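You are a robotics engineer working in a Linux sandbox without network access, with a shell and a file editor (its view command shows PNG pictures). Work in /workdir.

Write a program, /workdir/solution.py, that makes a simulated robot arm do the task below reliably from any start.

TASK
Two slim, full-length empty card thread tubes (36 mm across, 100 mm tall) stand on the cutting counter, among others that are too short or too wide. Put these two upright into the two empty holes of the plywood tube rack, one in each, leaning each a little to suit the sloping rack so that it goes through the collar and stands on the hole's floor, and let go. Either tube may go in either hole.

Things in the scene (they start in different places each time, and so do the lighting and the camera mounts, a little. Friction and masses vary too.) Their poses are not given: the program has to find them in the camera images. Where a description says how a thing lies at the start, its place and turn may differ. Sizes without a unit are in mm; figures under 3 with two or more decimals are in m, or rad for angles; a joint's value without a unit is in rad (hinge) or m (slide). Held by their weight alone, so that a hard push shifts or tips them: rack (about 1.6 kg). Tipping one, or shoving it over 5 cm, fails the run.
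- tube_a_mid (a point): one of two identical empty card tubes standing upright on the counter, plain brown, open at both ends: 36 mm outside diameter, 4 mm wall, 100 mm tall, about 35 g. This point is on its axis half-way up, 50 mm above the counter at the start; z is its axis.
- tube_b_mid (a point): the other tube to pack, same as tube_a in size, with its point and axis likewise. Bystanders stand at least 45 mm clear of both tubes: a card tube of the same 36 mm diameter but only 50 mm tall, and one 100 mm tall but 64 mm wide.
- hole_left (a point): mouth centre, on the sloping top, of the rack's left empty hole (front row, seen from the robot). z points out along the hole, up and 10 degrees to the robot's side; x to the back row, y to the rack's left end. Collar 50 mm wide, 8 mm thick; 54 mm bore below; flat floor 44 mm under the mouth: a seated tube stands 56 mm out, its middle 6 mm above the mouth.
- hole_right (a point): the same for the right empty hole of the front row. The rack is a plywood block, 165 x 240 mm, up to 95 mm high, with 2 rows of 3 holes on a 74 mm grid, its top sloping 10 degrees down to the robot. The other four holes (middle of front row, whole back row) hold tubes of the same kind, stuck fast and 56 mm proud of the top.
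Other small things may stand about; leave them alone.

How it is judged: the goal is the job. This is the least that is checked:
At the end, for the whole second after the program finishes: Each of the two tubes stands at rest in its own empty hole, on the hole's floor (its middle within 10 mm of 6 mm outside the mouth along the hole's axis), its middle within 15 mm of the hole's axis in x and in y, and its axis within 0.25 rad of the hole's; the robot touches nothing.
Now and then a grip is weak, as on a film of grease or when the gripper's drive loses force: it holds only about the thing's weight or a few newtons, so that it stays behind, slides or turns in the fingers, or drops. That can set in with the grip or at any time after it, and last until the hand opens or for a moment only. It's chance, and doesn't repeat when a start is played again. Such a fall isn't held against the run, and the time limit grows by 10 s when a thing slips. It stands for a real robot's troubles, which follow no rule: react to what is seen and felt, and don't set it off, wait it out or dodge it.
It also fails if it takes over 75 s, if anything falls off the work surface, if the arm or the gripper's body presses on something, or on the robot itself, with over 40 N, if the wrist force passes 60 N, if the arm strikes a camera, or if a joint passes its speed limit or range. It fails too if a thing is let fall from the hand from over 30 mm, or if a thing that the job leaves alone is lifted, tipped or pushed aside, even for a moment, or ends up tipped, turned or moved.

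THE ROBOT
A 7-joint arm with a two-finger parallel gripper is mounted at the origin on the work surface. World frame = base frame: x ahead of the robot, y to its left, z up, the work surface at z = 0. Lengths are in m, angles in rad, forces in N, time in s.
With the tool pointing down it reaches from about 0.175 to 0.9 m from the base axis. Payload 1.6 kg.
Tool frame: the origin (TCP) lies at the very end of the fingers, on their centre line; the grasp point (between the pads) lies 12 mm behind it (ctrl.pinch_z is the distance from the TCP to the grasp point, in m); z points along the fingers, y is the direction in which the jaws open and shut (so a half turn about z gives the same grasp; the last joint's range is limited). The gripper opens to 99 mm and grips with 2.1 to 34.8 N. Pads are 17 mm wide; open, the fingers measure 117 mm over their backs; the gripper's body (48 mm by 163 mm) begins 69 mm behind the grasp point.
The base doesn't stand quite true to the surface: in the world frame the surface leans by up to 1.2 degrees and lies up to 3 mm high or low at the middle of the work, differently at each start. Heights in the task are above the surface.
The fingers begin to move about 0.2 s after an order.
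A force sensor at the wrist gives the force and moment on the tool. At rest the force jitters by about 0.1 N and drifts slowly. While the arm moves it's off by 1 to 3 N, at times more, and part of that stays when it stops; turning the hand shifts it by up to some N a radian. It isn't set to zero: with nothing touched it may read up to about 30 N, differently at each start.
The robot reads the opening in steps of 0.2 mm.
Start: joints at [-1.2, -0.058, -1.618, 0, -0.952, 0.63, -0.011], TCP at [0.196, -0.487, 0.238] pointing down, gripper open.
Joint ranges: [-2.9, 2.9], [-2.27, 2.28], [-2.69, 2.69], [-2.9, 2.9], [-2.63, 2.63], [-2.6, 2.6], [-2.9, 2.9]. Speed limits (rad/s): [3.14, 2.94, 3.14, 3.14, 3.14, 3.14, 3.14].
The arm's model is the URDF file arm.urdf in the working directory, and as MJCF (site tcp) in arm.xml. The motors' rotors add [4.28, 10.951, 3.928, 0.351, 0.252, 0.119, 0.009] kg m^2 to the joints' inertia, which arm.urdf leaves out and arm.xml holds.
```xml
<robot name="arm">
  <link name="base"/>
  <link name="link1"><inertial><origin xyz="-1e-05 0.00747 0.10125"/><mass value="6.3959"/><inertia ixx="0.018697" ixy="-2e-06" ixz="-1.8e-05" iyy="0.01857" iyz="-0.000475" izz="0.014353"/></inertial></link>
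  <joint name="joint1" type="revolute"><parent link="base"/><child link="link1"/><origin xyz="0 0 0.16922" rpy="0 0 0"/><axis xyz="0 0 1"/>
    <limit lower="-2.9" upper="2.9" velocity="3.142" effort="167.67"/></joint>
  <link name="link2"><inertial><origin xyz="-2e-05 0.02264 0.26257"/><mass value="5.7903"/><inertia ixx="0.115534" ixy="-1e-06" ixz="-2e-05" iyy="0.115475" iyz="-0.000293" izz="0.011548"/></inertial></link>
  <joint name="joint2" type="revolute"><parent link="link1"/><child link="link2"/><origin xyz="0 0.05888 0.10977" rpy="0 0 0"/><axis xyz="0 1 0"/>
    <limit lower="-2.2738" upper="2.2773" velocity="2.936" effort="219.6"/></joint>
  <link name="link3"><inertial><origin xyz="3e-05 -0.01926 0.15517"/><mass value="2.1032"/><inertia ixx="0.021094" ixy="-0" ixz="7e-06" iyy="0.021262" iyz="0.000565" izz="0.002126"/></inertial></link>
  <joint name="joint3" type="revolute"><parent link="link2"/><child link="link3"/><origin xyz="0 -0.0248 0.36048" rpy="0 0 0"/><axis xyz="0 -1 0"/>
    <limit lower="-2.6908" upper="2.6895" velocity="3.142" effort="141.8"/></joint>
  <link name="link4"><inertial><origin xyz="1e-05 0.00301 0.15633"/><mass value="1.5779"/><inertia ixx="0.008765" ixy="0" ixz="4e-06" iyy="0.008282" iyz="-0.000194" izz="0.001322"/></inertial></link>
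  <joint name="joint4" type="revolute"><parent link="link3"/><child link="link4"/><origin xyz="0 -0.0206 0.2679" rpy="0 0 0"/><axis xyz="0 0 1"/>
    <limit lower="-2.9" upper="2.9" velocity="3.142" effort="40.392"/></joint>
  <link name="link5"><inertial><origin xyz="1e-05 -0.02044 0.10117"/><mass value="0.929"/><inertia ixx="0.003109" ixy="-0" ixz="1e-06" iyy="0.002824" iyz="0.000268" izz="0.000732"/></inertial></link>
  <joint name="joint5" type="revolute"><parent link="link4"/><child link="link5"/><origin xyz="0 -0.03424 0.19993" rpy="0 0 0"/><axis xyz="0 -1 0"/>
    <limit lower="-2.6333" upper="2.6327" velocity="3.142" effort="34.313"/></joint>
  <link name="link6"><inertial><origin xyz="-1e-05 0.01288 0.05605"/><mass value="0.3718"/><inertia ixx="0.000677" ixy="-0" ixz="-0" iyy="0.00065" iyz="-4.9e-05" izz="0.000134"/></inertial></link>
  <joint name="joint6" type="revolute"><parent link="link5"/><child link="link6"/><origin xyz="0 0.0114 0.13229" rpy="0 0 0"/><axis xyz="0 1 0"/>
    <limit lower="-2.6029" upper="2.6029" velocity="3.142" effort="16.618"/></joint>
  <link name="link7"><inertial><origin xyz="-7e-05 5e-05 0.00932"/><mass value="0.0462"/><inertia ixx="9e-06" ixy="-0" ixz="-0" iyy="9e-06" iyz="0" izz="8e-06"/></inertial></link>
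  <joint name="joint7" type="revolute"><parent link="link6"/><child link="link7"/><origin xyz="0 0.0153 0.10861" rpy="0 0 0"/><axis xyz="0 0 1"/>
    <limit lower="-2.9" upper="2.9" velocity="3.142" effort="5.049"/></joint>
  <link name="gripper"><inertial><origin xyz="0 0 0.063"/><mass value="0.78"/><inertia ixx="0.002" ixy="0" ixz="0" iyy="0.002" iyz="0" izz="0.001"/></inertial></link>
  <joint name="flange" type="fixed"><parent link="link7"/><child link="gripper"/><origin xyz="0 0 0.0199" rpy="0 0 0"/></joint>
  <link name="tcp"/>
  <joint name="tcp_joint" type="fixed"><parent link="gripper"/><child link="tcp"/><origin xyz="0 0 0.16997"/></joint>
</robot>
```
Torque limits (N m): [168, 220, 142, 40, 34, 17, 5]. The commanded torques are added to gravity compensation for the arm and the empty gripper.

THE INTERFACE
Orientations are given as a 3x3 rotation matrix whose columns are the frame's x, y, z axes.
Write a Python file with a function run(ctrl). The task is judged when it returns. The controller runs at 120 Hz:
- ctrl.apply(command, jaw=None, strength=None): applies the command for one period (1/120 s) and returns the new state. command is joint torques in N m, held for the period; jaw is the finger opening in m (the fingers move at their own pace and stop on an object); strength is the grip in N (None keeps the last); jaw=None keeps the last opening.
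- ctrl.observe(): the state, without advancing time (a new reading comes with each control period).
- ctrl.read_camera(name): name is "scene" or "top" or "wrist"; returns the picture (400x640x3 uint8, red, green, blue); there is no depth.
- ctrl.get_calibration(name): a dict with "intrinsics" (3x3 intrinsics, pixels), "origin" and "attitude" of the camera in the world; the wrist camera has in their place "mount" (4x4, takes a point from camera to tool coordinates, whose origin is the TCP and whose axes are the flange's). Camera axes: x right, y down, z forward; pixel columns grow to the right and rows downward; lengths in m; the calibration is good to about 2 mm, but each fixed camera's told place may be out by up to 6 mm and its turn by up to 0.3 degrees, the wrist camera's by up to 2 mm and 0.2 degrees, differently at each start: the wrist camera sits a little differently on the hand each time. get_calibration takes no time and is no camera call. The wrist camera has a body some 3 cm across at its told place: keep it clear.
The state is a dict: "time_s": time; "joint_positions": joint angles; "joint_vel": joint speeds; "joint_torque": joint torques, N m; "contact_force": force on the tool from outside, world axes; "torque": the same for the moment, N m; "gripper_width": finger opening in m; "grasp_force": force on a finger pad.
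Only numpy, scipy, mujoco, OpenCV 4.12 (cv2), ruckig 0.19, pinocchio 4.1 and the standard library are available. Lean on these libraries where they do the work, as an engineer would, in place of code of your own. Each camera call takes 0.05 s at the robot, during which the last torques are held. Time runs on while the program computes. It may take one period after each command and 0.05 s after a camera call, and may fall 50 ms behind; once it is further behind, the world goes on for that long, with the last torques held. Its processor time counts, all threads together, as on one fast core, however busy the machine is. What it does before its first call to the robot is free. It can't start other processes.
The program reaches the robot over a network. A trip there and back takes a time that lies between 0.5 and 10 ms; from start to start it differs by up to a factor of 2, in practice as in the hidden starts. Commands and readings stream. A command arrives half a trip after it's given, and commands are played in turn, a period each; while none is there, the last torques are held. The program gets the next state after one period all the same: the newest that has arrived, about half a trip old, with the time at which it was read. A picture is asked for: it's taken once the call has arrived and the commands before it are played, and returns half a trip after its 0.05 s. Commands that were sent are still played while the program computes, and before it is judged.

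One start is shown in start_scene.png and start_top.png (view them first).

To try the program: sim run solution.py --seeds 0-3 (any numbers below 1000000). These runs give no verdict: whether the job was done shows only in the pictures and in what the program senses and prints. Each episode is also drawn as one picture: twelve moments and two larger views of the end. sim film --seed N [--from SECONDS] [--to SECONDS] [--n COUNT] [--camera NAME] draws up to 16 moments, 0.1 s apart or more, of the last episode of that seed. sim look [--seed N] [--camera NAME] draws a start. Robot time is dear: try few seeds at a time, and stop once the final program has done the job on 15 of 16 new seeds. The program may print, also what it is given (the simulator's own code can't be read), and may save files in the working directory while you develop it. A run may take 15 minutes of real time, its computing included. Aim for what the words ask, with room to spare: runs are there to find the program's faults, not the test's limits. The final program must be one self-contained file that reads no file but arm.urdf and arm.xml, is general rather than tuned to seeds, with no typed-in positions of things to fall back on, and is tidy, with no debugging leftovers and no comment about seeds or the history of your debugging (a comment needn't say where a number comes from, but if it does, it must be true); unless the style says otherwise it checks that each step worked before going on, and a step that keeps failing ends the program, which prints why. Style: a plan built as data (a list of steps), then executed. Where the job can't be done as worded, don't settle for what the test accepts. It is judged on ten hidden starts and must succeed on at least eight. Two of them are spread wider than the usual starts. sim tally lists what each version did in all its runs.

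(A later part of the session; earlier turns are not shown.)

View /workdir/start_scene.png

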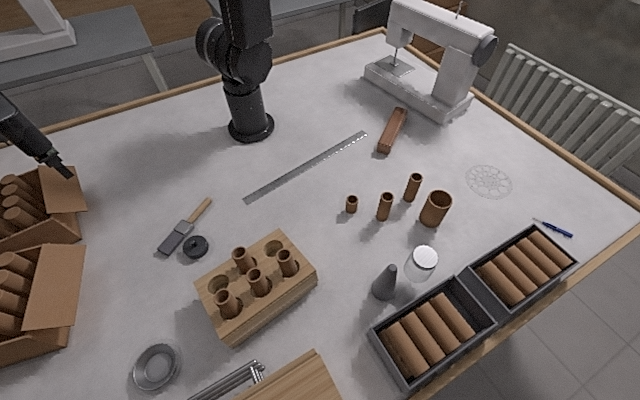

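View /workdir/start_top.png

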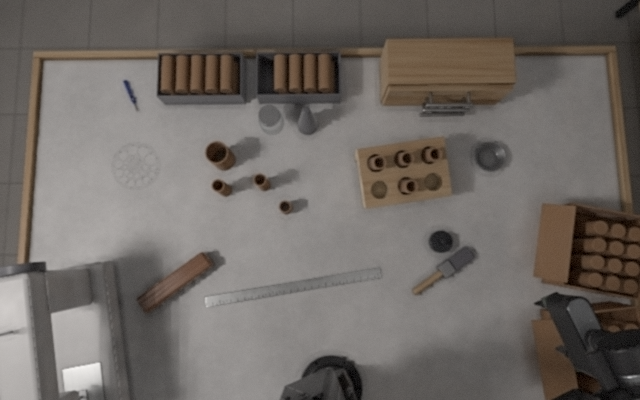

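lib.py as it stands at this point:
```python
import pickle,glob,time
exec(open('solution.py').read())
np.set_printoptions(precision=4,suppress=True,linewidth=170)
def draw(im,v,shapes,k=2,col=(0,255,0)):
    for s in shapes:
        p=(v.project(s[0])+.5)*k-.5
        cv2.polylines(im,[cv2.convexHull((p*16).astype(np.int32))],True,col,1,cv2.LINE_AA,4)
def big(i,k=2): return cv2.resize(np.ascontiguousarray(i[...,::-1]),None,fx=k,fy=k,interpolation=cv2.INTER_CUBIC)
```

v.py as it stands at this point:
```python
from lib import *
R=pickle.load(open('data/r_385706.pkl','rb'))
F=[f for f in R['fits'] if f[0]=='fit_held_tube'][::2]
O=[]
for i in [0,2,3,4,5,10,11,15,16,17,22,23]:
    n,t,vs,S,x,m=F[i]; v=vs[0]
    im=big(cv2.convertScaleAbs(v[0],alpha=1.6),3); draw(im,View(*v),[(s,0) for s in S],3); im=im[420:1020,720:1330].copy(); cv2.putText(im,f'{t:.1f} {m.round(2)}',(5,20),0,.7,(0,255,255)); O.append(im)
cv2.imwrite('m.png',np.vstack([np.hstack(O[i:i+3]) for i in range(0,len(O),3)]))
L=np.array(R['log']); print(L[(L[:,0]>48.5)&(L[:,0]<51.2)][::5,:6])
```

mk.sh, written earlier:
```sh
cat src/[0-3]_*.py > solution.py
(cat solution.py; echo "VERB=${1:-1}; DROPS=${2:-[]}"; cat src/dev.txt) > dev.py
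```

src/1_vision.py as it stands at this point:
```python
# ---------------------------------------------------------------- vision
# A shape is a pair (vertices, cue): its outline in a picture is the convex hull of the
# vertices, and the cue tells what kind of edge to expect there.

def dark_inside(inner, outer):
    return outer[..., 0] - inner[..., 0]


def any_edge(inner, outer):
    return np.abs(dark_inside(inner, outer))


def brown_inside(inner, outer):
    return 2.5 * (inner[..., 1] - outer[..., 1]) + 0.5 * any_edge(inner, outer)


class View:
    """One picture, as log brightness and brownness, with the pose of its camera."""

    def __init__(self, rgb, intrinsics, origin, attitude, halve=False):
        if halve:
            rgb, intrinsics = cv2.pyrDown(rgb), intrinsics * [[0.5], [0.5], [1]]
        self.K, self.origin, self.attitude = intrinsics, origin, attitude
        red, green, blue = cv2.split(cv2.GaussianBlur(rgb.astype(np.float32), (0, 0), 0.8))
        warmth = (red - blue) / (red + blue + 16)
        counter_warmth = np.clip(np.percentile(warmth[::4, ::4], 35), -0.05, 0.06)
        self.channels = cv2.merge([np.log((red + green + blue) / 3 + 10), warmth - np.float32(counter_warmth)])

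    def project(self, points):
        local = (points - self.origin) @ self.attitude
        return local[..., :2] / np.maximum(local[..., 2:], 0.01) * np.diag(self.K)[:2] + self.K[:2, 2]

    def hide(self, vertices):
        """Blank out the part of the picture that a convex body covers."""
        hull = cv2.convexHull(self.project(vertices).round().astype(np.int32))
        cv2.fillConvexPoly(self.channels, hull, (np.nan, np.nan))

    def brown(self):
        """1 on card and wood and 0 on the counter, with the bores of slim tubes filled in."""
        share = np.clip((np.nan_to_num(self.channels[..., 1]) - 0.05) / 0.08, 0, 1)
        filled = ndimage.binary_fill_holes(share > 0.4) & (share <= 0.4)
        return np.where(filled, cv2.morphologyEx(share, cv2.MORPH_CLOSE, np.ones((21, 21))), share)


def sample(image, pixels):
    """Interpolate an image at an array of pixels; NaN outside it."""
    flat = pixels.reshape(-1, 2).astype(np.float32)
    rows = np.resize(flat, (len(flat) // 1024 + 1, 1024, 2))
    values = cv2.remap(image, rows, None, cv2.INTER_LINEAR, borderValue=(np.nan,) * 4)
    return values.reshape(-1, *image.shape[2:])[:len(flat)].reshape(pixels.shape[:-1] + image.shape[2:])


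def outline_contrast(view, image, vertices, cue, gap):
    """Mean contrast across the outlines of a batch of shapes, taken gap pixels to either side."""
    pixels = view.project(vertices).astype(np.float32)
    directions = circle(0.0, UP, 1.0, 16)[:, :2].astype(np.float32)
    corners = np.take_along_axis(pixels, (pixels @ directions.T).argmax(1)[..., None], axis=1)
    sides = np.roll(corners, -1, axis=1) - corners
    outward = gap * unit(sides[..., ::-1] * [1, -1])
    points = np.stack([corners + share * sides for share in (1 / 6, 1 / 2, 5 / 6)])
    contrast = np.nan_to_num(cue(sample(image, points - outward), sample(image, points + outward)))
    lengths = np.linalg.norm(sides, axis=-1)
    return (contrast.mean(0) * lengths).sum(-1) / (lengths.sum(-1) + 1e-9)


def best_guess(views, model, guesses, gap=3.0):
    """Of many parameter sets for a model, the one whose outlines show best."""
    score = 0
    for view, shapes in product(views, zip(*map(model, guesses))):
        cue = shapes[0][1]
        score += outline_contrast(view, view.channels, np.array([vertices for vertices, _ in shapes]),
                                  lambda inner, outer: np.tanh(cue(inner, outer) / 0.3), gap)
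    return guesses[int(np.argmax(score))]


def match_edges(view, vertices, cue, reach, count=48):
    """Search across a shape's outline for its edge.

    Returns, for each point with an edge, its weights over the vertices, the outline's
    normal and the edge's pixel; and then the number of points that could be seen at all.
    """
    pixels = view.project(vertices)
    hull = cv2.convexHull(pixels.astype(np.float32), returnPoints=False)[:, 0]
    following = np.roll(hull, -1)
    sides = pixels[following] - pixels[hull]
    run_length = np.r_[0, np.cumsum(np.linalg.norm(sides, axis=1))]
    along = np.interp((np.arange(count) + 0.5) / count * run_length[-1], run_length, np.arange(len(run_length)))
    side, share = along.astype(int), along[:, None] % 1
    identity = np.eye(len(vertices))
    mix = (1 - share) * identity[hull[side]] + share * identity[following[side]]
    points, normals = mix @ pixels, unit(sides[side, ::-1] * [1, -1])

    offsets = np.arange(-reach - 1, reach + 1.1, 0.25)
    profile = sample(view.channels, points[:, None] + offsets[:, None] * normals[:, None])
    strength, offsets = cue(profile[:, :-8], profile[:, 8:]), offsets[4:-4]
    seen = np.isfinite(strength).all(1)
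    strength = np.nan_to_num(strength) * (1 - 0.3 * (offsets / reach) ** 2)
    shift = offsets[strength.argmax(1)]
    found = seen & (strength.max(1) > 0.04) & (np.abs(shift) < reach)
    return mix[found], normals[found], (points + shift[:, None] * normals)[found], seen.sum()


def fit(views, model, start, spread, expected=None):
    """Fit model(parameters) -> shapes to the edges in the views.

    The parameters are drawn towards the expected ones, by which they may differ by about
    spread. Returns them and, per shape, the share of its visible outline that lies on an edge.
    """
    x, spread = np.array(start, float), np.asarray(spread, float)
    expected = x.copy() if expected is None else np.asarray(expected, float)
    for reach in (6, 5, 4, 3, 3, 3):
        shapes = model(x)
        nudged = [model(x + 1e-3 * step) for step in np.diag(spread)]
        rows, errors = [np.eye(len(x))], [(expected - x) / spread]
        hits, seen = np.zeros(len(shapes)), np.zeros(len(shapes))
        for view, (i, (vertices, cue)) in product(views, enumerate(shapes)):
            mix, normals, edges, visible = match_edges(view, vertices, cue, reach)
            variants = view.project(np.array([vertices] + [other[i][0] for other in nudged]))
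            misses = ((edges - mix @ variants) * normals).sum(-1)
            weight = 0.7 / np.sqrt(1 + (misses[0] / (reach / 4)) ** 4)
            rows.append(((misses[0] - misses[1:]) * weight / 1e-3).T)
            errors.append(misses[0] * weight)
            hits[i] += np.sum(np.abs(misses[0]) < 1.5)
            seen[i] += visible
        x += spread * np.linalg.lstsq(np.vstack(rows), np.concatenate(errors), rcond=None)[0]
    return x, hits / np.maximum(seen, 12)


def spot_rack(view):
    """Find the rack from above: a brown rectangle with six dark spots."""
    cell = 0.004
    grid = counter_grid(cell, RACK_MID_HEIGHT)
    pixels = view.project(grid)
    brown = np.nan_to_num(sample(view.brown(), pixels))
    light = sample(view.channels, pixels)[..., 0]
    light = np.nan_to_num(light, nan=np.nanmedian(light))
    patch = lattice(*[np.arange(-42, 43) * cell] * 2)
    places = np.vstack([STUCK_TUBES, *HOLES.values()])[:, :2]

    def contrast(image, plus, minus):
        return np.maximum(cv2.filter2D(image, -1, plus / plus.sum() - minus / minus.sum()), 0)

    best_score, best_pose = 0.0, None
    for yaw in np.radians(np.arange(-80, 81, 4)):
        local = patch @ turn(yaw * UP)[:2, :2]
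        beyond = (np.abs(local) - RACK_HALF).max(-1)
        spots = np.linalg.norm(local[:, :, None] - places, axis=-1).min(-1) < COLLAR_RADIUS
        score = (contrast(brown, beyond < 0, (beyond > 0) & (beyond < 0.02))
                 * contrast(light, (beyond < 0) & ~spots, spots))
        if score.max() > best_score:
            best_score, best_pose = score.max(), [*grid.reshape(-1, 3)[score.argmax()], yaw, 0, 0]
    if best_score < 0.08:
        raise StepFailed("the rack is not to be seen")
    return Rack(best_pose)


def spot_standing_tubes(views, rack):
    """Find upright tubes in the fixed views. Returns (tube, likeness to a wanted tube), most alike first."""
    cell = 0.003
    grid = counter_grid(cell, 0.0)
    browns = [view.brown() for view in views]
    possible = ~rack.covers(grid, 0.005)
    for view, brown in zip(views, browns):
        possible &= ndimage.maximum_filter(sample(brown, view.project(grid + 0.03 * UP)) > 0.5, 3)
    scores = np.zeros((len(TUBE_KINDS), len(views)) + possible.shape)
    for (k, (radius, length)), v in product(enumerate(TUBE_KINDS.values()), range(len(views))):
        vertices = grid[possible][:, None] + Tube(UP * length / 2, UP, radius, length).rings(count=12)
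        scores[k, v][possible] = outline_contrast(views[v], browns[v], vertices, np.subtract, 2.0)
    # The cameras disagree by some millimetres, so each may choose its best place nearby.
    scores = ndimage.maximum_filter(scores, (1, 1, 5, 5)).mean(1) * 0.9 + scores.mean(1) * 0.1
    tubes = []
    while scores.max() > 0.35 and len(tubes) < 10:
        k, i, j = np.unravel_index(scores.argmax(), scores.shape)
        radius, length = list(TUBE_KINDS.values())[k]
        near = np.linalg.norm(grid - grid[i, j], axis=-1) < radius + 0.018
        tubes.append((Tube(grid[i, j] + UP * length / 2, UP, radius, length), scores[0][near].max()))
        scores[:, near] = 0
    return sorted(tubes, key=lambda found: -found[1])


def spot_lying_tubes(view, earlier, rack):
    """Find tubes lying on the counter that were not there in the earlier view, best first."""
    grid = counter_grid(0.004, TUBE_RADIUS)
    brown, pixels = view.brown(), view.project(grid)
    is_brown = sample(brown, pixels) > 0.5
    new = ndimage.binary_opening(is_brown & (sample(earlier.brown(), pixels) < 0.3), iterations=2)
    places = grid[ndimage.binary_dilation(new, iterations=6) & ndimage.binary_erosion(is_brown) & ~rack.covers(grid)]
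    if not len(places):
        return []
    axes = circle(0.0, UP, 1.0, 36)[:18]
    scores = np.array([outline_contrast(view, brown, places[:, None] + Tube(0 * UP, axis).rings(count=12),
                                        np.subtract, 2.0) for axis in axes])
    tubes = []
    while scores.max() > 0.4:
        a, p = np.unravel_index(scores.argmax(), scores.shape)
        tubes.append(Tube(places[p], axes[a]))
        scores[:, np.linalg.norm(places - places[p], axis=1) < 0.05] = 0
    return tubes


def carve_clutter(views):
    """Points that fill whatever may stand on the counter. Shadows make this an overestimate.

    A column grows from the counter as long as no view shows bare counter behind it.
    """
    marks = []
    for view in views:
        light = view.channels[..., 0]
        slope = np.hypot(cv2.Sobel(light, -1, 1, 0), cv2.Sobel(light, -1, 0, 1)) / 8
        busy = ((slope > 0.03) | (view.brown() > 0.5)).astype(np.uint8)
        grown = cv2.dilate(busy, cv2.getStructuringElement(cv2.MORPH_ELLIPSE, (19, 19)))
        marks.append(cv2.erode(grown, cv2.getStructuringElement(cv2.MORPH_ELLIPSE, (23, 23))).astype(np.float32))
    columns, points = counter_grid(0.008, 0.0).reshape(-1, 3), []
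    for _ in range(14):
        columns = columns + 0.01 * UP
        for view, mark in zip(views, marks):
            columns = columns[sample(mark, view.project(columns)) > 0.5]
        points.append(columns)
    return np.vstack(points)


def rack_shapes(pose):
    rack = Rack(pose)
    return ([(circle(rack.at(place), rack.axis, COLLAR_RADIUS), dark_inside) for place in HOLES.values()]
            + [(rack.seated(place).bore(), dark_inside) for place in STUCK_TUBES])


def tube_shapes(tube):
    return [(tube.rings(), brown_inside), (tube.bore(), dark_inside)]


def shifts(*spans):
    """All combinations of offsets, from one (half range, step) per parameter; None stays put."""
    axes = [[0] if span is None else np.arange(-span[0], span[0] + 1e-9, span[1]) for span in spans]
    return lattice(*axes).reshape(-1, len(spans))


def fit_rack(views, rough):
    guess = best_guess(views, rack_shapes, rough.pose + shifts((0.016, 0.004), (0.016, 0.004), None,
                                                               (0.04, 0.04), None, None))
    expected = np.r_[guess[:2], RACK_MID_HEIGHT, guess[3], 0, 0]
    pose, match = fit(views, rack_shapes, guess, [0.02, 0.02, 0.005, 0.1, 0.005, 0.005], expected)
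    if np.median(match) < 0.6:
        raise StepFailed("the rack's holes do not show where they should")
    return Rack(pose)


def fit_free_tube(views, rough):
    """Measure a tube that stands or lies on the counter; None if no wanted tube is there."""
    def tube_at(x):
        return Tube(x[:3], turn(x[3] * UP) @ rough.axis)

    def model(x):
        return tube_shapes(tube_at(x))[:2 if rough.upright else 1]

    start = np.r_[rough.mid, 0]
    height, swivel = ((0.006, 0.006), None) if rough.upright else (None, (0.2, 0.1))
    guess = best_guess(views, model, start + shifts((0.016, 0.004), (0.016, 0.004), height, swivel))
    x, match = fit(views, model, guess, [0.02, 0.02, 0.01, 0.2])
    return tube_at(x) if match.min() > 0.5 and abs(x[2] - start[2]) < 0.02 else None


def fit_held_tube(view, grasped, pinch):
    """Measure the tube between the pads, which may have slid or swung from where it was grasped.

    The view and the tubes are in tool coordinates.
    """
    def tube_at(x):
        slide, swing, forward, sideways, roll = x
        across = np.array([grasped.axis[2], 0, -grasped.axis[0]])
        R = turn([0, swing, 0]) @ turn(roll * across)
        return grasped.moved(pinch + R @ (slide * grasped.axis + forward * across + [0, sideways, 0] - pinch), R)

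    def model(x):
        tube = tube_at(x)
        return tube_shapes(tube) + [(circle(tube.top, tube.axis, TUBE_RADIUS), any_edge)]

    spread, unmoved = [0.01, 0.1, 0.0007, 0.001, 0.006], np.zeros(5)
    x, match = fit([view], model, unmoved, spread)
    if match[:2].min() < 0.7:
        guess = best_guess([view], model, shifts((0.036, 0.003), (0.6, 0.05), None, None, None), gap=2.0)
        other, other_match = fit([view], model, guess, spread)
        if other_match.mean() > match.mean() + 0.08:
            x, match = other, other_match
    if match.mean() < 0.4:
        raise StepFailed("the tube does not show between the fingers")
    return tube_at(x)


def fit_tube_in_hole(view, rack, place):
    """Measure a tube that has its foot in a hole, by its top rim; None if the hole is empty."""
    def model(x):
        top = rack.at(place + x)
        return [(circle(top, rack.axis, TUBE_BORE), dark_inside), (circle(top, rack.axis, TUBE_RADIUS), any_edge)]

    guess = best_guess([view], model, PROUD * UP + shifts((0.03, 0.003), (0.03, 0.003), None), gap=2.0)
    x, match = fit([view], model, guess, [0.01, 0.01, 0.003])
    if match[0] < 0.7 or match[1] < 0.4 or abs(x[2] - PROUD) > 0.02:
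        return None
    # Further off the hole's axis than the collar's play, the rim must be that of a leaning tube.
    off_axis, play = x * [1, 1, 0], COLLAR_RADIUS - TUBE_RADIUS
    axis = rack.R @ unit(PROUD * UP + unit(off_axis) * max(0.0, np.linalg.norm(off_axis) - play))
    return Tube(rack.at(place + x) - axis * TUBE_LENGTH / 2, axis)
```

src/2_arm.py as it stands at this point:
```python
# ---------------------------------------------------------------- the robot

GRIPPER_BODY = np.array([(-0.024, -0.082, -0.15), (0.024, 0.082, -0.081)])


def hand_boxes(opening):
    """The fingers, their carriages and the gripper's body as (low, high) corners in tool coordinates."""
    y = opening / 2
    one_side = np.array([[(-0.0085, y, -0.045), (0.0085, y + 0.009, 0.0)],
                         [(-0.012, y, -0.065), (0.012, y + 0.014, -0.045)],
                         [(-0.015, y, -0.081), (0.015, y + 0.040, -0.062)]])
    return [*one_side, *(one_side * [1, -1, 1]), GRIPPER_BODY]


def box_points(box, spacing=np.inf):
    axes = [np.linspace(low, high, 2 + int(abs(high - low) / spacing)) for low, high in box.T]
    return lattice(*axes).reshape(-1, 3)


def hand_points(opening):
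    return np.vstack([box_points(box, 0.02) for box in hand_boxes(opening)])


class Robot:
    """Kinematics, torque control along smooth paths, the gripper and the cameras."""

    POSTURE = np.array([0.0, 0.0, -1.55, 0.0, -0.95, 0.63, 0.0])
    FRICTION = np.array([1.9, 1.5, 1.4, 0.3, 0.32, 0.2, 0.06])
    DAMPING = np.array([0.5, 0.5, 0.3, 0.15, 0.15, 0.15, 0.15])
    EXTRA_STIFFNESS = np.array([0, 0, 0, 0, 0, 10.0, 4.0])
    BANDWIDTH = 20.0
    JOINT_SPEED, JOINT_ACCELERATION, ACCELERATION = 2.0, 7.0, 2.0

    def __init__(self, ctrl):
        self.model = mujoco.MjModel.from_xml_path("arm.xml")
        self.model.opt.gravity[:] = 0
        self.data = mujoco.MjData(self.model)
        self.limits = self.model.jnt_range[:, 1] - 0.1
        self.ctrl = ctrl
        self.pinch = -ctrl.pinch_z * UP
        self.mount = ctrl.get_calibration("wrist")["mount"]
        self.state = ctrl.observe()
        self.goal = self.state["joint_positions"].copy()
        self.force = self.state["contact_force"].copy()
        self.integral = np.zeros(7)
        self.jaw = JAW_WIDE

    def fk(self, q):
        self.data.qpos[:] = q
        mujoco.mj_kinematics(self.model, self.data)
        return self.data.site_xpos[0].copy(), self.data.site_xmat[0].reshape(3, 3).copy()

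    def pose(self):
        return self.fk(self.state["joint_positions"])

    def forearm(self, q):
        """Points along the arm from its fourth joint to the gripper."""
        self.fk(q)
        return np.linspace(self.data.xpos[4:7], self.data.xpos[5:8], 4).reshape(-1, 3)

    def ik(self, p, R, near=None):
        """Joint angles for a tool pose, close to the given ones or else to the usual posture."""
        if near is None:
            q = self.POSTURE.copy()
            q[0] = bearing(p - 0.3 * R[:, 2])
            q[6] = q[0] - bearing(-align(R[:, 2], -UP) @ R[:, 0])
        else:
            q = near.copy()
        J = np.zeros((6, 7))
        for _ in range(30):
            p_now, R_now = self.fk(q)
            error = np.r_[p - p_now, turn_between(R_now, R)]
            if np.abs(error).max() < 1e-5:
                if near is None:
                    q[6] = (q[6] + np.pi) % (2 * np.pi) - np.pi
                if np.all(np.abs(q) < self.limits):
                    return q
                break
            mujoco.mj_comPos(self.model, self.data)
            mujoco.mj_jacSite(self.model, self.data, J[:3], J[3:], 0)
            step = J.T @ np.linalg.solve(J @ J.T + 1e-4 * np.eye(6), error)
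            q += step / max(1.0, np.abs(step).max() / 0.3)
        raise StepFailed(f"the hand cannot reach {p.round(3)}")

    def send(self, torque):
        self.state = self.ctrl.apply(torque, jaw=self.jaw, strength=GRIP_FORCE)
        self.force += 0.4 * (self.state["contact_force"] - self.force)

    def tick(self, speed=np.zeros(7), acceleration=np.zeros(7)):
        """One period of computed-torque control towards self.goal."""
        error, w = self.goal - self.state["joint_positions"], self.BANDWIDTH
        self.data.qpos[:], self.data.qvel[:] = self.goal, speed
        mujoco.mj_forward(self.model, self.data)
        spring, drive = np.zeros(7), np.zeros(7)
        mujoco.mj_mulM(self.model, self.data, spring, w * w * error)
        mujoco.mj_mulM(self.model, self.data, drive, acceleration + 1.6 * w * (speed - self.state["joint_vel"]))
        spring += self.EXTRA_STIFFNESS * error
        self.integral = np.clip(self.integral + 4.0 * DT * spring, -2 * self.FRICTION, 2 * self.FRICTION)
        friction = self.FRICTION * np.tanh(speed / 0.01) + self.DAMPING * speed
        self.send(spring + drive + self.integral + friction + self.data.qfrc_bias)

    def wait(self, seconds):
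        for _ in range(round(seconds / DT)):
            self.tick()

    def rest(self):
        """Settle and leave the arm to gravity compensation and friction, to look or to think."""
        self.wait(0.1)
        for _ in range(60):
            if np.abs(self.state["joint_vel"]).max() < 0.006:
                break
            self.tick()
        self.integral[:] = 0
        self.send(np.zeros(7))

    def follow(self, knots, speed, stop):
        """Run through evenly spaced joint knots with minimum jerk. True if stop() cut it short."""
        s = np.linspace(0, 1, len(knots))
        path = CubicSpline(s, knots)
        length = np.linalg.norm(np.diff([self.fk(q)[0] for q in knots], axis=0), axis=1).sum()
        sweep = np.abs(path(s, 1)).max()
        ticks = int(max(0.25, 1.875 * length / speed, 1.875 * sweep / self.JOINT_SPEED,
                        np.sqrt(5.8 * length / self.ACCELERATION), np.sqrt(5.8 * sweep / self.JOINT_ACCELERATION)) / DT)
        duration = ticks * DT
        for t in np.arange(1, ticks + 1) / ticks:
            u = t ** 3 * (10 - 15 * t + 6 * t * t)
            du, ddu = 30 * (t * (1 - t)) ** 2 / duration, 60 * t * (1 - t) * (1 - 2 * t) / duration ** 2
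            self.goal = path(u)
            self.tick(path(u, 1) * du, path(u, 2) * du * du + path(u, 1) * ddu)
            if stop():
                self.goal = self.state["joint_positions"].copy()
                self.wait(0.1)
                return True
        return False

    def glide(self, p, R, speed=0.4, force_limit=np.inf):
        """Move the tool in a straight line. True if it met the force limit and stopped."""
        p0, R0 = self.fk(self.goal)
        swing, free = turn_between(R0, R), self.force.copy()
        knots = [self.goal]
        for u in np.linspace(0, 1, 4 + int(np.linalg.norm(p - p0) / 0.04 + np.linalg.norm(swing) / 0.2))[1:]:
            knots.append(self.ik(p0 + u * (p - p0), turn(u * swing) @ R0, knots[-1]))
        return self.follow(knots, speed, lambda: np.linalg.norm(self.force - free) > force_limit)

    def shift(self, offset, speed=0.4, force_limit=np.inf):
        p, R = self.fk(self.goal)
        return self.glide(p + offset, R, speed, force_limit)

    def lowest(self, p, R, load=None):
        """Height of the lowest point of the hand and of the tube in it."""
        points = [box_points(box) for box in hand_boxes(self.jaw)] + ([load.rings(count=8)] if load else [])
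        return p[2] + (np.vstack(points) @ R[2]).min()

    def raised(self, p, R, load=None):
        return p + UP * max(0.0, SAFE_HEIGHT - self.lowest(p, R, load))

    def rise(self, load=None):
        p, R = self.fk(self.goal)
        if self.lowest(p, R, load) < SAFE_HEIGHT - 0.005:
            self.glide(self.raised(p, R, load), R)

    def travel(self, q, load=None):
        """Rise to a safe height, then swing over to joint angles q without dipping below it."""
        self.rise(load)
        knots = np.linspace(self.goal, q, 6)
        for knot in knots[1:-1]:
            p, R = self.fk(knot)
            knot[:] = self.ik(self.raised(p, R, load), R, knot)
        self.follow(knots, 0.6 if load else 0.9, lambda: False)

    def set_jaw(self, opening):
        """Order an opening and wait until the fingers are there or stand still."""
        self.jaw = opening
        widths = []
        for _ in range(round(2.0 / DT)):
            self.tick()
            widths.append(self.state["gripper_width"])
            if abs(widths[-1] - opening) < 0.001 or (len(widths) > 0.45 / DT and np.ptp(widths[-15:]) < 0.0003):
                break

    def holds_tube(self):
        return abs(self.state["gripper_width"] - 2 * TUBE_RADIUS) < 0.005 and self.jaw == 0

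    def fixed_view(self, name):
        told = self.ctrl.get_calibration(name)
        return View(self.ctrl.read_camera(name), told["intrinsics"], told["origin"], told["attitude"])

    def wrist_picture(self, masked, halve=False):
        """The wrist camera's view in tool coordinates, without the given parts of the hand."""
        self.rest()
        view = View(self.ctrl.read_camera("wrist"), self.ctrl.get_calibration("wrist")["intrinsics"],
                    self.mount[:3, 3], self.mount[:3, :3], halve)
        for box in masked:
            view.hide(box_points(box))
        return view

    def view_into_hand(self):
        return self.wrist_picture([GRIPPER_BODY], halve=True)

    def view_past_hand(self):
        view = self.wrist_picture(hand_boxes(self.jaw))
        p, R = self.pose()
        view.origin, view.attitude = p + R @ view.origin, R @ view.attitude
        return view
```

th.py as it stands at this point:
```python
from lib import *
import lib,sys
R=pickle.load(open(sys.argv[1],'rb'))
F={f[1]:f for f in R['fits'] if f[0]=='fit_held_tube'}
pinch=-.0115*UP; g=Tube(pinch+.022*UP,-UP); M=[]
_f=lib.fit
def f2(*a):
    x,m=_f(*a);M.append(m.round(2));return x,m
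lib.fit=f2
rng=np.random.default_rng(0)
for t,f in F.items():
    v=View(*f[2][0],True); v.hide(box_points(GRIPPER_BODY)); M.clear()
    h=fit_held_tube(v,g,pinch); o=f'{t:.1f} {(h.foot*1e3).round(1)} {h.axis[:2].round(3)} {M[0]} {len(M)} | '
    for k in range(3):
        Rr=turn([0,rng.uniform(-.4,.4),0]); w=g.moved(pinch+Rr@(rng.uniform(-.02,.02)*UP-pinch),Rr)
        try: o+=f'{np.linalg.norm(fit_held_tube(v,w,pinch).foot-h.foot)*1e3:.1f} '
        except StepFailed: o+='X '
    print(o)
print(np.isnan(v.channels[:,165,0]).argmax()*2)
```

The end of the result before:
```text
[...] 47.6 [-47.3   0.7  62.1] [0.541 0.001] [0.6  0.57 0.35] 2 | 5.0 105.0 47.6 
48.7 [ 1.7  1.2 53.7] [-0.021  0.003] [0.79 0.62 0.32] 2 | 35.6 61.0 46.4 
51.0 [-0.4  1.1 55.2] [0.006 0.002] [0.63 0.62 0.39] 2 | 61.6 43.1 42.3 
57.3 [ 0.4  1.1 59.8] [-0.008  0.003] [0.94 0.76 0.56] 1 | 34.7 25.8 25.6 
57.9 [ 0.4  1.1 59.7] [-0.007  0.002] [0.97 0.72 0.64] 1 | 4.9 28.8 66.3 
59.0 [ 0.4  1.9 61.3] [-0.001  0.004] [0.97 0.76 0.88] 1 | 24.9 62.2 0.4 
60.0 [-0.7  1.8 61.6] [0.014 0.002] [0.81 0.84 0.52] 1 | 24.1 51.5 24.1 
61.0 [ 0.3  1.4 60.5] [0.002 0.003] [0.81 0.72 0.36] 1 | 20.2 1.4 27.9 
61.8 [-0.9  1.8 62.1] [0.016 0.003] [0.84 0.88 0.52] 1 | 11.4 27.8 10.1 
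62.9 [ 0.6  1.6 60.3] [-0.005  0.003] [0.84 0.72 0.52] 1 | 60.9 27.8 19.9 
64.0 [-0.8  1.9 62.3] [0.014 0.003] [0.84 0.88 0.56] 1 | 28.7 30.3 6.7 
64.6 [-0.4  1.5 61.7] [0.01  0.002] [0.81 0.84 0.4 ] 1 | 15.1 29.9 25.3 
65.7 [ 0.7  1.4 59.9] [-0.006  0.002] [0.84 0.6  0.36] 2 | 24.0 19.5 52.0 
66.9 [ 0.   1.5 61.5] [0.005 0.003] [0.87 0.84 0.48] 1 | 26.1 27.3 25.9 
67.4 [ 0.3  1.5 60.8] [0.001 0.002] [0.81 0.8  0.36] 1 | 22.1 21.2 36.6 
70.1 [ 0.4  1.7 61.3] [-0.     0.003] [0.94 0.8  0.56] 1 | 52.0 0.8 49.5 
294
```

```bash
cd /workdir; python3 - <<'E'
s=open('src/1_vision.py').read()
a=s.index('def outline_contrast'); b=s.index('def match_edges')
s=s[:a]+'''def outlines(view, vertices, corner_count):
    """Points on the outlines of a batch of shapes, their outward normals, and the lengths they stand for."""
    pixels = view.project(vertices).astype(np.float32)
    directions = circle(0.0, UP, 1.0, corner_count)[:, :2].astype(np.float32)
    corners = np.take_along_axis(pixels, (directions @ pixels.transpose(0, 2, 1)).argmax(2)[..., None], axis=1)
    sides = np.roll(corners, -1, axis=1) - corners
    points = np.stack([corners + share * sides for share in (1 / 6, 1 / 2, 5 / 6)])
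    return points, unit(sides[..., ::-1] * np.float32([1, -1])), np.linalg.norm(sides, axis=-1)


def silhouette_score(view, mask, vertices):
    """For a batch of shapes, by how much a mask is higher just inside their outlines than just outside."""
    points, normals, lengths = outlines(view, vertices, 16)
    contrast = np.nan_to_num(sample(mask, points - 2 * normals) - sample(mask, points + 2 * normals))
    return (contrast.mean(0) * lengths).sum(-1) / (lengths.sum(-1) + 1e-9)


def edge_scores(views, model, guesses, gap):
    """For each parameter set of a model, how clearly edges run along its visible outlines (0 to 1)."""
    scores = []
    for view, shapes in product(views, zip(*map(model, guesses))):
        points, normals, lengths = outlines(view, np.array([vertices for vertices, _ in shapes]), 24)
        across, along = (shapes[0][1](sample(view.channels, points - step), sample(view.channels, points + step))
                         for step in (gap * normals, gap * normals[..., ::-1] * [1, -1]))
        clarity = np.tanh(np.maximum(across - 2 * np.abs(along), 0) / 0.15)
        seen = (np.isfinite(clarity).mean(0) * lengths).sum(-1)
        scores.append((np.nan_to_num(clarity).mean(0) * lengths).sum(-1) / np.maximum(seen, 0.6 * lengths.sum(-1)))
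    return np.mean(scores, axis=0)


def best_guess(views, model, guesses, gap=3.0):
    return guesses[edge_scores(views, model, guesses, gap).argmax()]


'''+s[b:]
s=s.replace("outline_contrast(views[v], browns[v], vertices, np.subtract, 2.0)","silhouette_score(views[v], browns[v], vertices)")
s=s.replace('''outline_contrast(view, brown, places[:, None] + Tube(0 * UP, axis).rings(count=12),
                                        np.subtract, 2.0) for axis in axes])''','''silhouette_score(view, brown, places[:, None] + Tube(0 * UP, axis).rings(count=12))
                       for axis in axes])''')
a=s.index('def fit_held_tube'); b=s.index('def fit_tube_in_hole')
s=s[:a]+'''def fit_held_tube(view, last, pinch, just_taken):
    """Measure the tube between the pads; the view and the tubes are in tool coordinates.

    A tube just taken may sit a little off centre. Later on it may slide, or swing about the pads.
    """
    def tube_at(x):
        slide, swing, forward, sideways = x
        across, R = np.array([last.axis[2], 0, -last.axis[0]]), turn([0, swing, 0])
        return last.moved(pinch + R @ (slide * last.axis + forward * across + [0, sideways, 0] - pinch), R)

    def model(x):
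        tube = tube_at(x)
        return tube_shapes(tube) + [(circle(tube.top, tube.axis, TUBE_RADIUS), any_edge)]

    def search(guesses, spread):
        starts = guesses[np.argsort(edge_scores([view], model, guesses, 1.5))[-4:]]
        found = np.array([unmoved] + [fit([view], model, start, spread)[0] for start in starts])
        scores = edge_scores([view], model, found, 1.0)
        return found[scores.argmax()], scores.max()

    unmoved = np.zeros(4)
    if just_taken:
        x, score = search(shifts(None, None, (0.004, 0.0005), (0.0025, 0.0005)), [0.001, 0.005, 0.001, 0.001])
    else:
        spread = [0.003, 0.03, 0.0002, 0.0001]
        x, score = search(unmoved[None], spread)
        if score < 0.5:
            other, other_score = search(shifts((0.036, 0.002), (0.48, 0.04), None, None), spread)
            if other_score > 1.3 * score:
                x, score = other, other_score
    DBG.append(round(float(score),2))
    if score < 0.15:
        raise StepFailed("the tube does not show between the fingers")
    return tube_at(x)
DBG=[]

'''+s[b:]
s=s.replace("def fit(views, model, start, spread, expected=None):","def fit(views, model, start, spread, expected=None, reaches=(5, 4, 3, 3, 3)):").replace("in (6, 5, 4, 3, 3, 3):","in reaches:").replace("fit([view], model, start, spread)[0]","fit([view], model, start, spread, reaches=(2, 2, 2))[0]")
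open('src/1_vision.py','w').write(s)
s=open('src/2_arm.py').read()
s=s.replace("view.hide(box_points(box))","view.hide(box_points(box) * [0.75, 1, 1])    # the parts are slimmer than their boxes at the camera's side")
open('src/2_arm.py','w').write(s)
E
sh mk.sh
cat > th.py <<'E'
from lib import *
import lib,sys
R=pickle.load(open(sys.argv[1],'rb'))
F={f[1]:f for f in R['fits'] if f[0]=='fit_held_tube'}
pinch=-.0115*UP; g=Tube(pinch+.022*UP,-UP)
rng=np.random.default_rng(0); tl=-9
for t,f in F.items():
    v=View(*f[2][0],True); v.hide(box_points(GRIPPER_BODY)*[.75,1,1]); DBG.clear()
    new=t-tl>4; tl=t; t0=time.time()
    h=fit_held_tube(v,g if new else h,pinch,new); o=f'{t:.1f} {(h.foot*1e3).round(1)} {h.axis[:1].round(3)} {time.time()-t0:.2f} | '
    for k in range(3):
        Rr=turn([0,rng.uniform(-.4,.4),0]); w=h.moved(pinch+Rr@(rng.uniform(-.02,.02)*UP-pinch),Rr)
        try: o+=f'{np.linalg.norm(fit_held_tube(v,w,pinch,False).foot-h.foot)*1e3:.1f} '
        except StepFailed: o+='X '
    print(o,DBG)
E
python3 th.py data/old1.pkl
```

```text
7.0 [-1.2  2.3 60.5] [0.] 0.04 | 6.5 6.3 5.4  [0.43, 0.45, 0.45, 0.45]
7.6 [-1.2  2.3 60.5] [0.] 0.13 | 5.4 6.0 7.3  [0.42, 0.43, 0.44, 0.45]
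8.7 [-1.2  2.3 60.5] [0.] 0.13 | 5.8 7.0 5.8  [0.4, 0.42, 0.42, 0.41]
9.9 [-1.8  2.3 60.1] [0.008] 0.13 | 7.7 8.6 9.2  [0.36, 0.46, 0.46, 0.46]
10.8 [-2.1  2.3 59.9] [0.012] 0.13 | 10.0 8.6 9.6  [0.41, 0.48, 0.49, 0.49]
12.0 [-2.1  2.3 59.9] [0.013] 0.13 | 8.7 7.9 9.5  [0.39, 0.51, 0.51, 0.5]
13.2 [-2.5  2.4 59.9] [0.018] 0.13 | 8.6 9.9 9.0  [0.43, 0.52, 0.51, 0.51]
13.9 [-3.1  2.4 60.7] [0.028] 0.13 | 7.7 7.0 7.2  [0.43, 0.39, 0.51, 0.51]
15.1 [-3.8  2.4 61.4] [0.037] 0.13 | 5.6 6.4 6.2  [0.43, 0.52, 0.52, 0.5]
16.4 [-4.8  2.4 62.2] [0.05] 0.13 | 4.1 3.1 7.8  [0.44, 0.48, 0.51, 0.47]
17.6 [-5.3  2.5 62.5] [0.057] 0.13 | 4.8 1.9 13.0  [0.48, 0.5, 0.51, 0.42]
32.2 [ 3.7  2.3 60.9] [-0.001] 0.04 | 1.2 1.2 1.8  [0.59, 0.61, 0.59, 0.61]
32.8 [ 3.7  2.3 60.9] [-0.001] 0.01 | 2.6 1.8 1.4  [0.59, 0.6, 0.6, 0.6]
44.3 [ 3.7  2.4 60.8] [-0.001] 0.04 | 0.8 1.2 1.8  [0.58, 0.59, 0.6, 0.61]
44.9 [ 3.9  2.4 61.4] [-0.003] 0.01 | 3.2 1.5 1.8  [0.57, 0.58, 0.58, 0.59]
45.9 [ 3.9  2.4 61.4] [-0.003] 0.01 | 2.3 2.1 2.4  [0.6, 0.62, 0.62, 0.61]
47.6 [ 3.6  2.4 61.1] [0.002] 0.13 | 6.8 6.8 7.5  [0.49, 0.54, 0.54, 0.55]
48.7 [ 3.6  2.4 61.1] [0.002] 0.01 | 13.9 12.6 10.9  [0.51, 0.54, 0.55, 0.54]
51.0 [ 3.2  2.4 61.3] [0.006] 0.01 | 7.5 6.4 5.6  [0.51, 0.54, 0.52, 0.53]
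57.3 [-0.3  2.6 60.6] [0.] 0.04 | 3.4 4.5 4.0  [0.44, 0.47, 0.48, 0.47]
57.9 [-0.9  2.6 61.3] [0.009] 0.13 | 3.6 1.1 1.0  [0.45, 0.46, 0.47, 0.47]
59.0 [-1.8  2.6 62. ] [0.022] 0.13 | 1.5 0.7 1.4  [0.44, 0.45, 0.46, 0.46]
60.0 [-2.4  2.6 62.2] [0.03] 0.13 | 3.3 4.1 2.0  [0.48, 0.52, 0.51, 0.52]
61.0 [-2.8  2.6 62.5] [0.036] 0.16 | 0.4 0.2 1.2  [0.47, 0.47, 0.47, 0.46]
61.8 [-3.3  2.6 62.7] [0.042] 0.13 | 1.5 1.4 1.3  [0.5, 0.53, 0.52, 0.53]
62.9 [-3.6  2.6 63.2] [0.046] 0.13 | 0.4 1.0 15.0  [0.49, 0.49, 0.5, 0.42]
64.0 [-4.1  2.6 63.4] [0.052] 0.01 | 1.7 3.3 1.8  [0.51, 0.49, 0.5, 0.5]
64.6 [-4.4  2.6 63.7] [0.056] 0.01 | 3.0 2.1 1.9  [0.51, 0.52, 0.49, 0.52]
65.7 [-4.4  2.6 63.7] [0.056] 0.13 | 1.0 3.7 3.1  [0.47, 0.47, 0.49, 0.45]
66.9 [-4.4  2.6 63.7] [0.056] 0.13 | 2.2 2.5 1.9  [0.5, 0.51, 0.51, 0.5]
67.4 [-4.4  2.6 63.7] [0.056] 0.13 | 2.3 2.0 1.3  [0.5, 0.47, 0.5, 0.47]
70.1 [-4.4  2.6 63.7] [0.056] 0.13 | 3.2 1.2 2.6  [0.45, 0.48, 0.46, 0.46]
```

```bash
cd /workdir; cat > v.py <<'E'
from lib import *
R=pickle.load(open('data/old1.pkl','rb'))
F={round(f[1],1):f for f in R['fits'] if f[0]=='fit_held_tube'}
pinch=-.0115*UP; g=Tube(pinch+.022*UP,-UP);O=[]
for t in [7.0,8.7,12.0,32.2,45.9,59.0]:
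    f=F[t];v=View(*f[2][0],True); v.hide(box_points(GRIPPER_BODY)*[.75,1,1])
    h=fit_held_tube(v,g,pinch,True)
    v=View(*f[2][0]); v.hide(box_points(GRIPPER_BODY)*[.75,1,1])
    def m(x):
        T=Tube(h.mid+x[:3],unit(h.axis+[x[3],x[4],0]),.018+x[5])
        return [(T.rings(),brown_inside),(circle(T.top,T.axis,.014+x[6]),dark_inside),(circle(T.top,T.axis,T.radius),any_edge)]
    x,q=fit([v],m,np.zeros(7),[.002,.002,.001,.01,.02,.001,.001]);print(t,h.mid+x[:3],x[3:],q)
    im=big(cv2.convertScaleAbs(f[2][0][0],alpha=1.4),4); draw(im,v,m(x*0),4); O.append(im[680:1320,1060:1660])
cv2.imwrite('m.png',np.vstack([np.hstack(O[i:i+3]) for i in range(0,len(O),3)]))
E
python3 v.py
```

View /workdir/m.png

```text
7.0 [-0.0005  0.0015  0.0105] [-0.0032  0.0223 -0.0001 -0.0003] [0.7568 0.7297 0.4706]
8.7 [-0.0002  0.0015  0.0108] [-0.0031  0.0243 -0.0004 -0.0002] [0.9189 0.5946 0.7647]
12.0 [0.     0.0016 0.0107] [ 0.0007  0.0229 -0.0002  0.0003] [0.5946 0.6389 0.7273]
32.2 [0.0039 0.0019 0.0111] [-0.0067  0.0144 -0.0002  0.0002] [0.9714 0.9688 0.8   ]
45.9 [0.0038 0.002  0.0109] [-0.0062  0.0114 -0.0001  0.0002] [0.9143 0.9062 0.7667]
59.0 [-0.0001  0.0015  0.0109] [-0.0013  0.0246 -0.0004 -0.    ] [0.8919 0.75   0.9118]
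```

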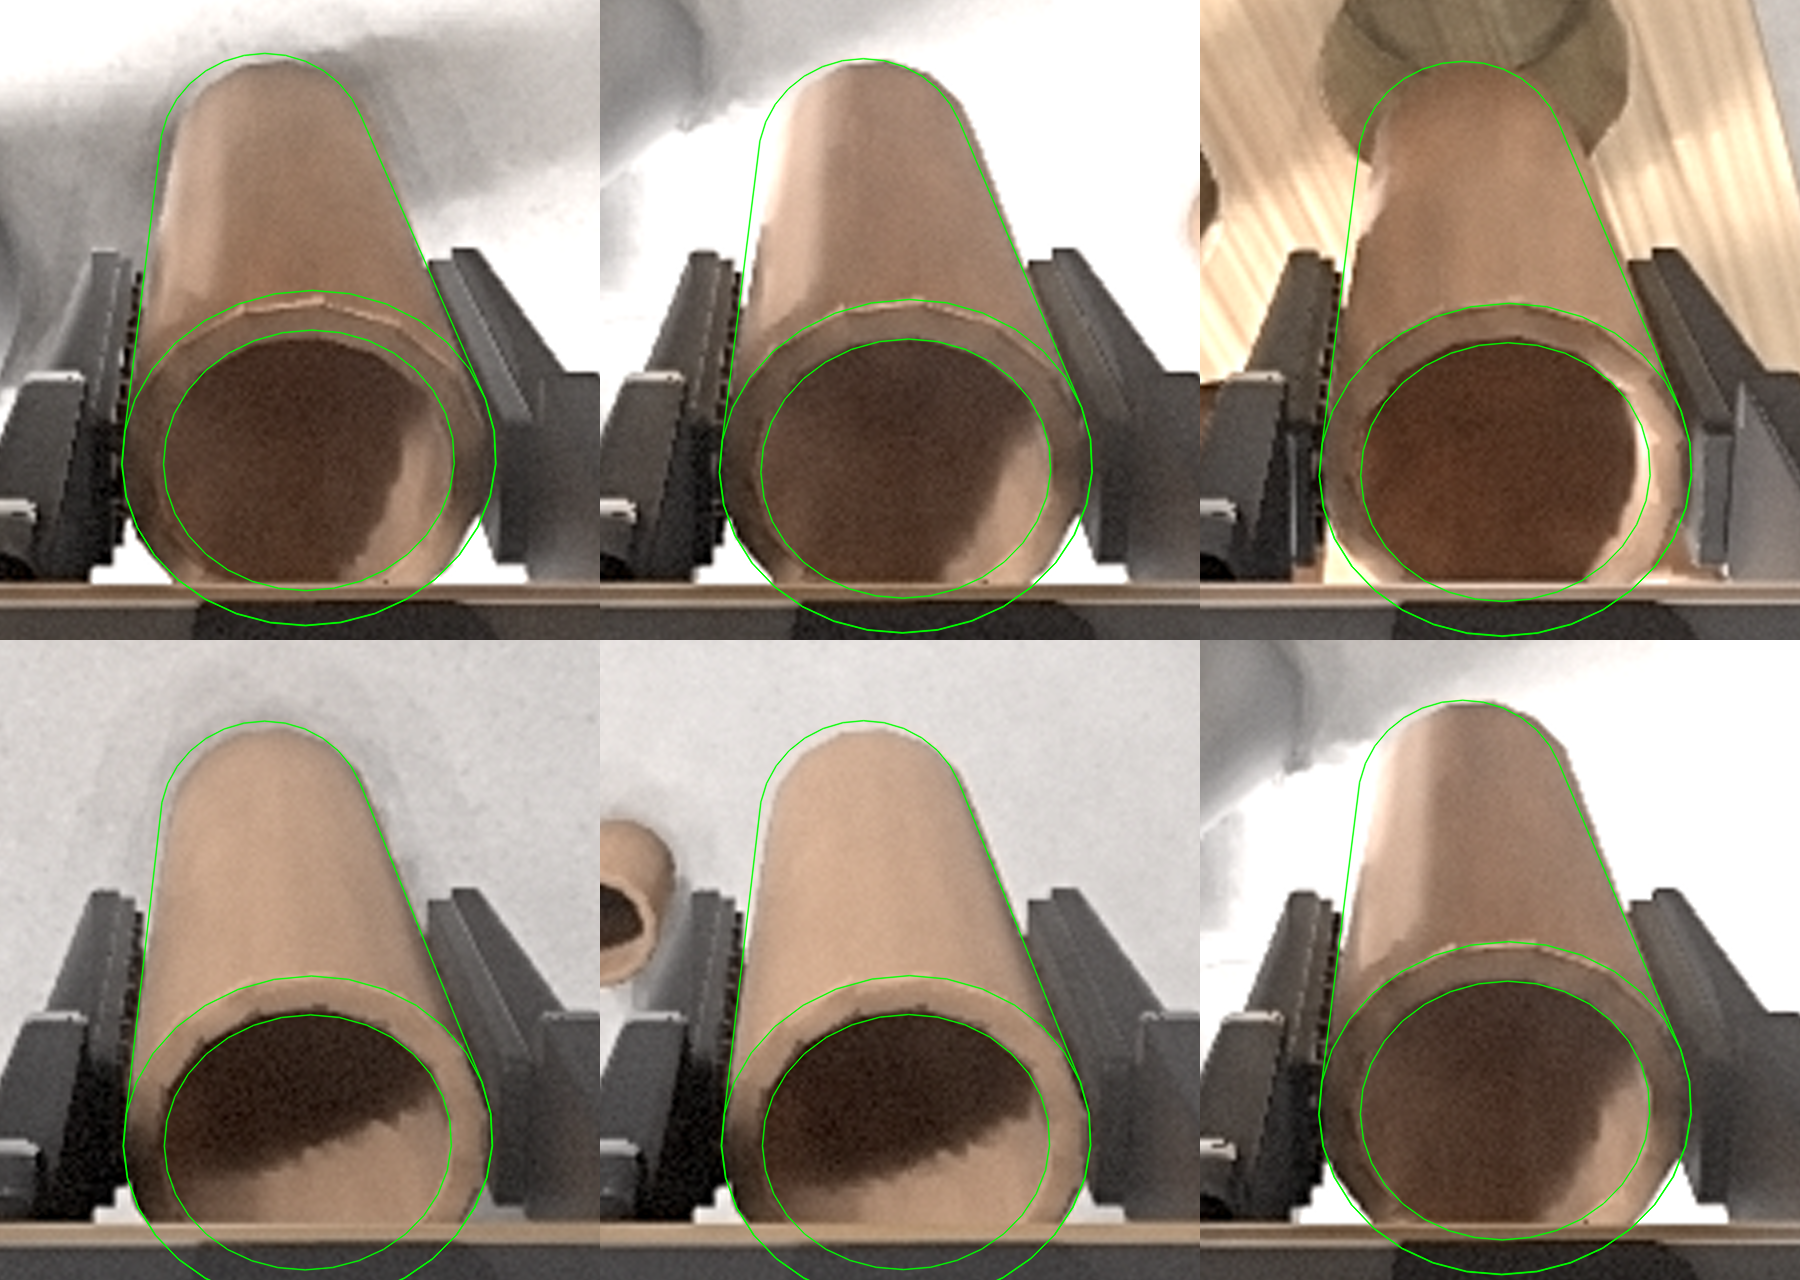

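```bash
cd /workdir; python3 - <<'E'
s=open('src/1_vision.py').read()
a=s.index('    def tube_at(x):\n        slide'); b=s.index('    DBG.append')
s=s[:a]+'''    def tube_at(x):
        slide, swing, forward, sideways, roll = x
        across = np.array([last.axis[2], 0, -last.axis[0]])
        R = turn([0, swing, 0] + roll * across)
        return last.moved(pinch + R @ (slide * last.axis + forward * across + [0, sideways, 0] - pinch), R)

    def model(x):
        tube = tube_at(x)
        return tube_shapes(tube) + [(circle(tube.top, tube.axis, TUBE_RADIUS), any_edge)]

    def search(guesses, spread):
        starts = guesses[np.argsort(edge_scores([view], model, guesses, 2.5))[-5:]]
        found = np.array([fit([view], model, start, spread)[0] for start in starts])
        scores = edge_scores([view], model, found, 1.5)
        return found[scores.argmax()], scores.max()

    if just_taken:
        x, score = search(shifts(None, None, (0.004, 0.001), (0.003, 0.0006), (0.02, 0.01)),
                          [0.001, 0.005, 0.001, 0.001, 0.01])
    else:
        x = np.zeros(5)
        score = edge_scores([view], model, shifts(None, None, None, (0.0004, 0.0004), (0.01, 0.01)), 1.5).max()
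        moved, moved_score = search(shifts((0.036, 0.002), (0.48, 0.04), None, None, None),
                                    [0.003, 0.03, 0.0001, 0.0001, 0.002])
        if moved_score > 1.25 * score:
            x, score = moved, moved_score
        DBG.append(round(float(moved_score),2))
'''+s[b:]
s=s.replace(", reaches=(5, 4, 3, 3, 3)):","):").replace("in reaches:","in (5, 4, 3, 3, 3):")
s=s.replace(''', halve=False):
        if halve:
            rgb, intrinsics = cv2.pyrDown(rgb), intrinsics * [[0.5], [0.5], [1]]
''','):\n')
open('src/1_vision.py','w').write(s)
E
sh mk.sh; sed -i 's/,True); v.hide/); v.hide/' th.py; python3 th.py data/old1.pkl
```

```text
7.0 [-0.3  1.2 61. ] [0.001] 0.09 | 0.5 1.3 3.5  [0.49, 0.5, 0.5, 0.49, 0.49, 0.5, 0.5]
7.6 [-0.3  1.2 61. ] [0.001] 0.15 | 3.9 2.9 0.5  [0.49, 0.49, 0.49, 0.49, 0.51, 0.51, 0.49, 0.49]
8.7 [-0.3  1.2 61. ] [0.001] 0.14 | 0.4 0.5 3.6  [0.46, 0.49, 0.47, 0.47, 0.48, 0.48, 0.48, 0.48]
9.9 [-0.3  1.2 61. ] [0.001] 0.14 | 12.1 12.0 12.1  [0.48, 0.43, 0.48, 0.48, 0.48, 0.48, 0.47, 0.47]
10.8 [-0.3  1.2 61. ] [0.001] 0.14 | 12.2 4.1 10.6  [0.52, 0.49, 0.52, 0.52, 0.51, 0.51, 0.51, 0.51]
12.0 [-0.3  1.2 61. ] [0.001] 0.15 | 13.2 11.1 12.1  [0.54, 0.46, 0.54, 0.54, 0.54, 0.54, 0.55, 0.55]
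13.2 [-0.3  1.2 61. ] [0.001] 0.14 | 5.3 12.0 11.1  [0.54, 0.47, 0.55, 0.55, 0.54, 0.54, 0.54, 0.54]
13.9 [-0.3  1.2 61. ] [0.001] 0.15 | 5.1 5.5 5.1  [0.51, 0.52, 0.52, 0.52, 0.53, 0.53, 0.55, 0.55]
15.1 [-0.3  1.2 61. ] [0.001] 0.14 | 11.2 10.5 11.2  [0.53, 0.48, 0.54, 0.54, 0.53, 0.53, 0.54, 0.54]
16.4 [-0.3  1.2 61. ] [0.001] 0.15 | 9.2 6.9 9.4  [0.5, 0.52, 0.5, 0.5, 0.51, 0.51, 0.49, 0.49]
17.6 [-0.3  1.2 61. ] [0.001] 0.15 | 10.4 4.7 4.0  [0.53, 0.47, 0.52, 0.52, 0.55, 0.55, 0.54, 0.54]
32.2 [ 3.3  1.6 60.9] [-0.002] 0.09 | 1.0 1.2 2.1  [0.59, 0.59, 0.59, 0.61, 0.61, 0.58, 0.58]
32.8 [ 3.3  1.6 60.9] [-0.002] 0.15 | 1.5 0.9 1.1  [0.61, 0.62, 0.59, 0.59, 0.61, 0.61, 0.59, 0.59]
44.3 [ 4.5  1.  61.1] [-0.004] 0.09 | 1.2 1.2 1.2  [0.61, 0.62, 0.62, 0.62, 0.62, 0.61, 0.61]
44.9 [ 4.5  1.  61.1] [-0.004] 0.15 | 1.2 1.1 1.3  [0.62, 0.61, 0.62, 0.62, 0.61, 0.61, 0.62, 0.62]
45.9 [ 4.5  1.  61.1] [-0.004] 0.14 | 1.2 1.2 1.2  [0.64, 0.63, 0.63, 0.63, 0.63, 0.63, 0.63, 0.63]
47.6 [ 4.5  1.  61.1] [-0.004] 0.15 | 0.8 0.7 6.6  [0.55, 0.59, 0.56, 0.56, 0.55, 0.55, 0.55, 0.55]
48.7 [ 4.5  1.  61.1] [-0.004] 0.15 | 0.7 10.8 0.7  [0.53, 0.55, 0.53, 0.53, 0.53, 0.53, 0.52, 0.52]
51.0 [ 4.5  1.  61.1] [-0.004] 0.15 | 1.3 1.9 6.7  [0.54, 0.53, 0.54, 0.54, 0.51, 0.51, 0.51, 0.51]
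57.3 [-0.2  0.8 60.9] [0.] 0.09 | 0.5 1.8 0.9  [0.51, 0.54, 0.54, 0.53, 0.53, 0.53, 0.53]
57.9 [-0.2  0.8 60.9] [0.] 0.14 | 0.3 5.1 0.3  [0.52, 0.52, 0.52, 0.52, 0.5, 0.5, 0.53, 0.53]
59.0 [-0.2  0.8 60.9] [0.] 0.14 | 0.7 0.7 4.7  [0.5, 0.49, 0.48, 0.48, 0.47, 0.47, 0.49, 0.49]
60.0 [-0.2  0.8 60.9] [0.] 0.14 | 6.1 5.0 6.0  [0.53, 0.48, 0.52, 0.52, 0.53, 0.53, 0.52, 0.52]
61.0 [-0.2  0.8 60.9] [0.] 0.15 | 0.6 3.0 0.5  [0.48, 0.48, 0.49, 0.49, 0.49, 0.49, 0.5, 0.5]
61.8 [-0.2  0.8 60.9] [0.] 0.14 | 2.3 3.0 2.2  [0.51, 0.46, 0.52, 0.52, 0.53, 0.53, 0.51, 0.51]
62.9 [-0.2  0.8 60.9] [0.] 0.14 | 13.1 13.1 13.2  [0.49, 0.43, 0.47, 0.47, 0.48, 0.48, 0.48, 0.48]
64.0 [-0.2  0.8 60.9] [0.] 0.14 | 12.1 2.8 5.6  [0.52, 0.47, 0.46, 0.46, 0.45, 0.45, 0.48, 0.48]
64.6 [-0.2  0.8 60.9] [0.] 0.14 | 3.1 6.1 3.2  [0.51, 0.47, 0.52, 0.52, 0.5, 0.5, 0.53, 0.53]
65.7 [-0.2  0.8 60.9] [0.] 0.14 | 3.5 3.1 4.6  [0.47, 0.44, 0.46, 0.46, 0.48, 0.48, 0.47, 0.47]
66.9 [-0.2  0.8 60.9] [0.] 0.15 | 3.7 4.2 5.8  [0.49, 0.43, 0.51, 0.51, 0.51, 0.51, 0.48, 0.48]
67.4 [-0.2  0.8 60.9] [0.] 0.14 | 2.9 3.4 4.3  [0.48, 0.44, 0.46, 0.46, 0.5, 0.5, 0.45, 0.45]
70.1 [-0.2  0.8 60.9] [0.] 0.14 | 1.0 2.7 1.1  [0.5, 0.47, 0.49, 0.49, 0.44, 0.44, 0.46, 0.46]
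```

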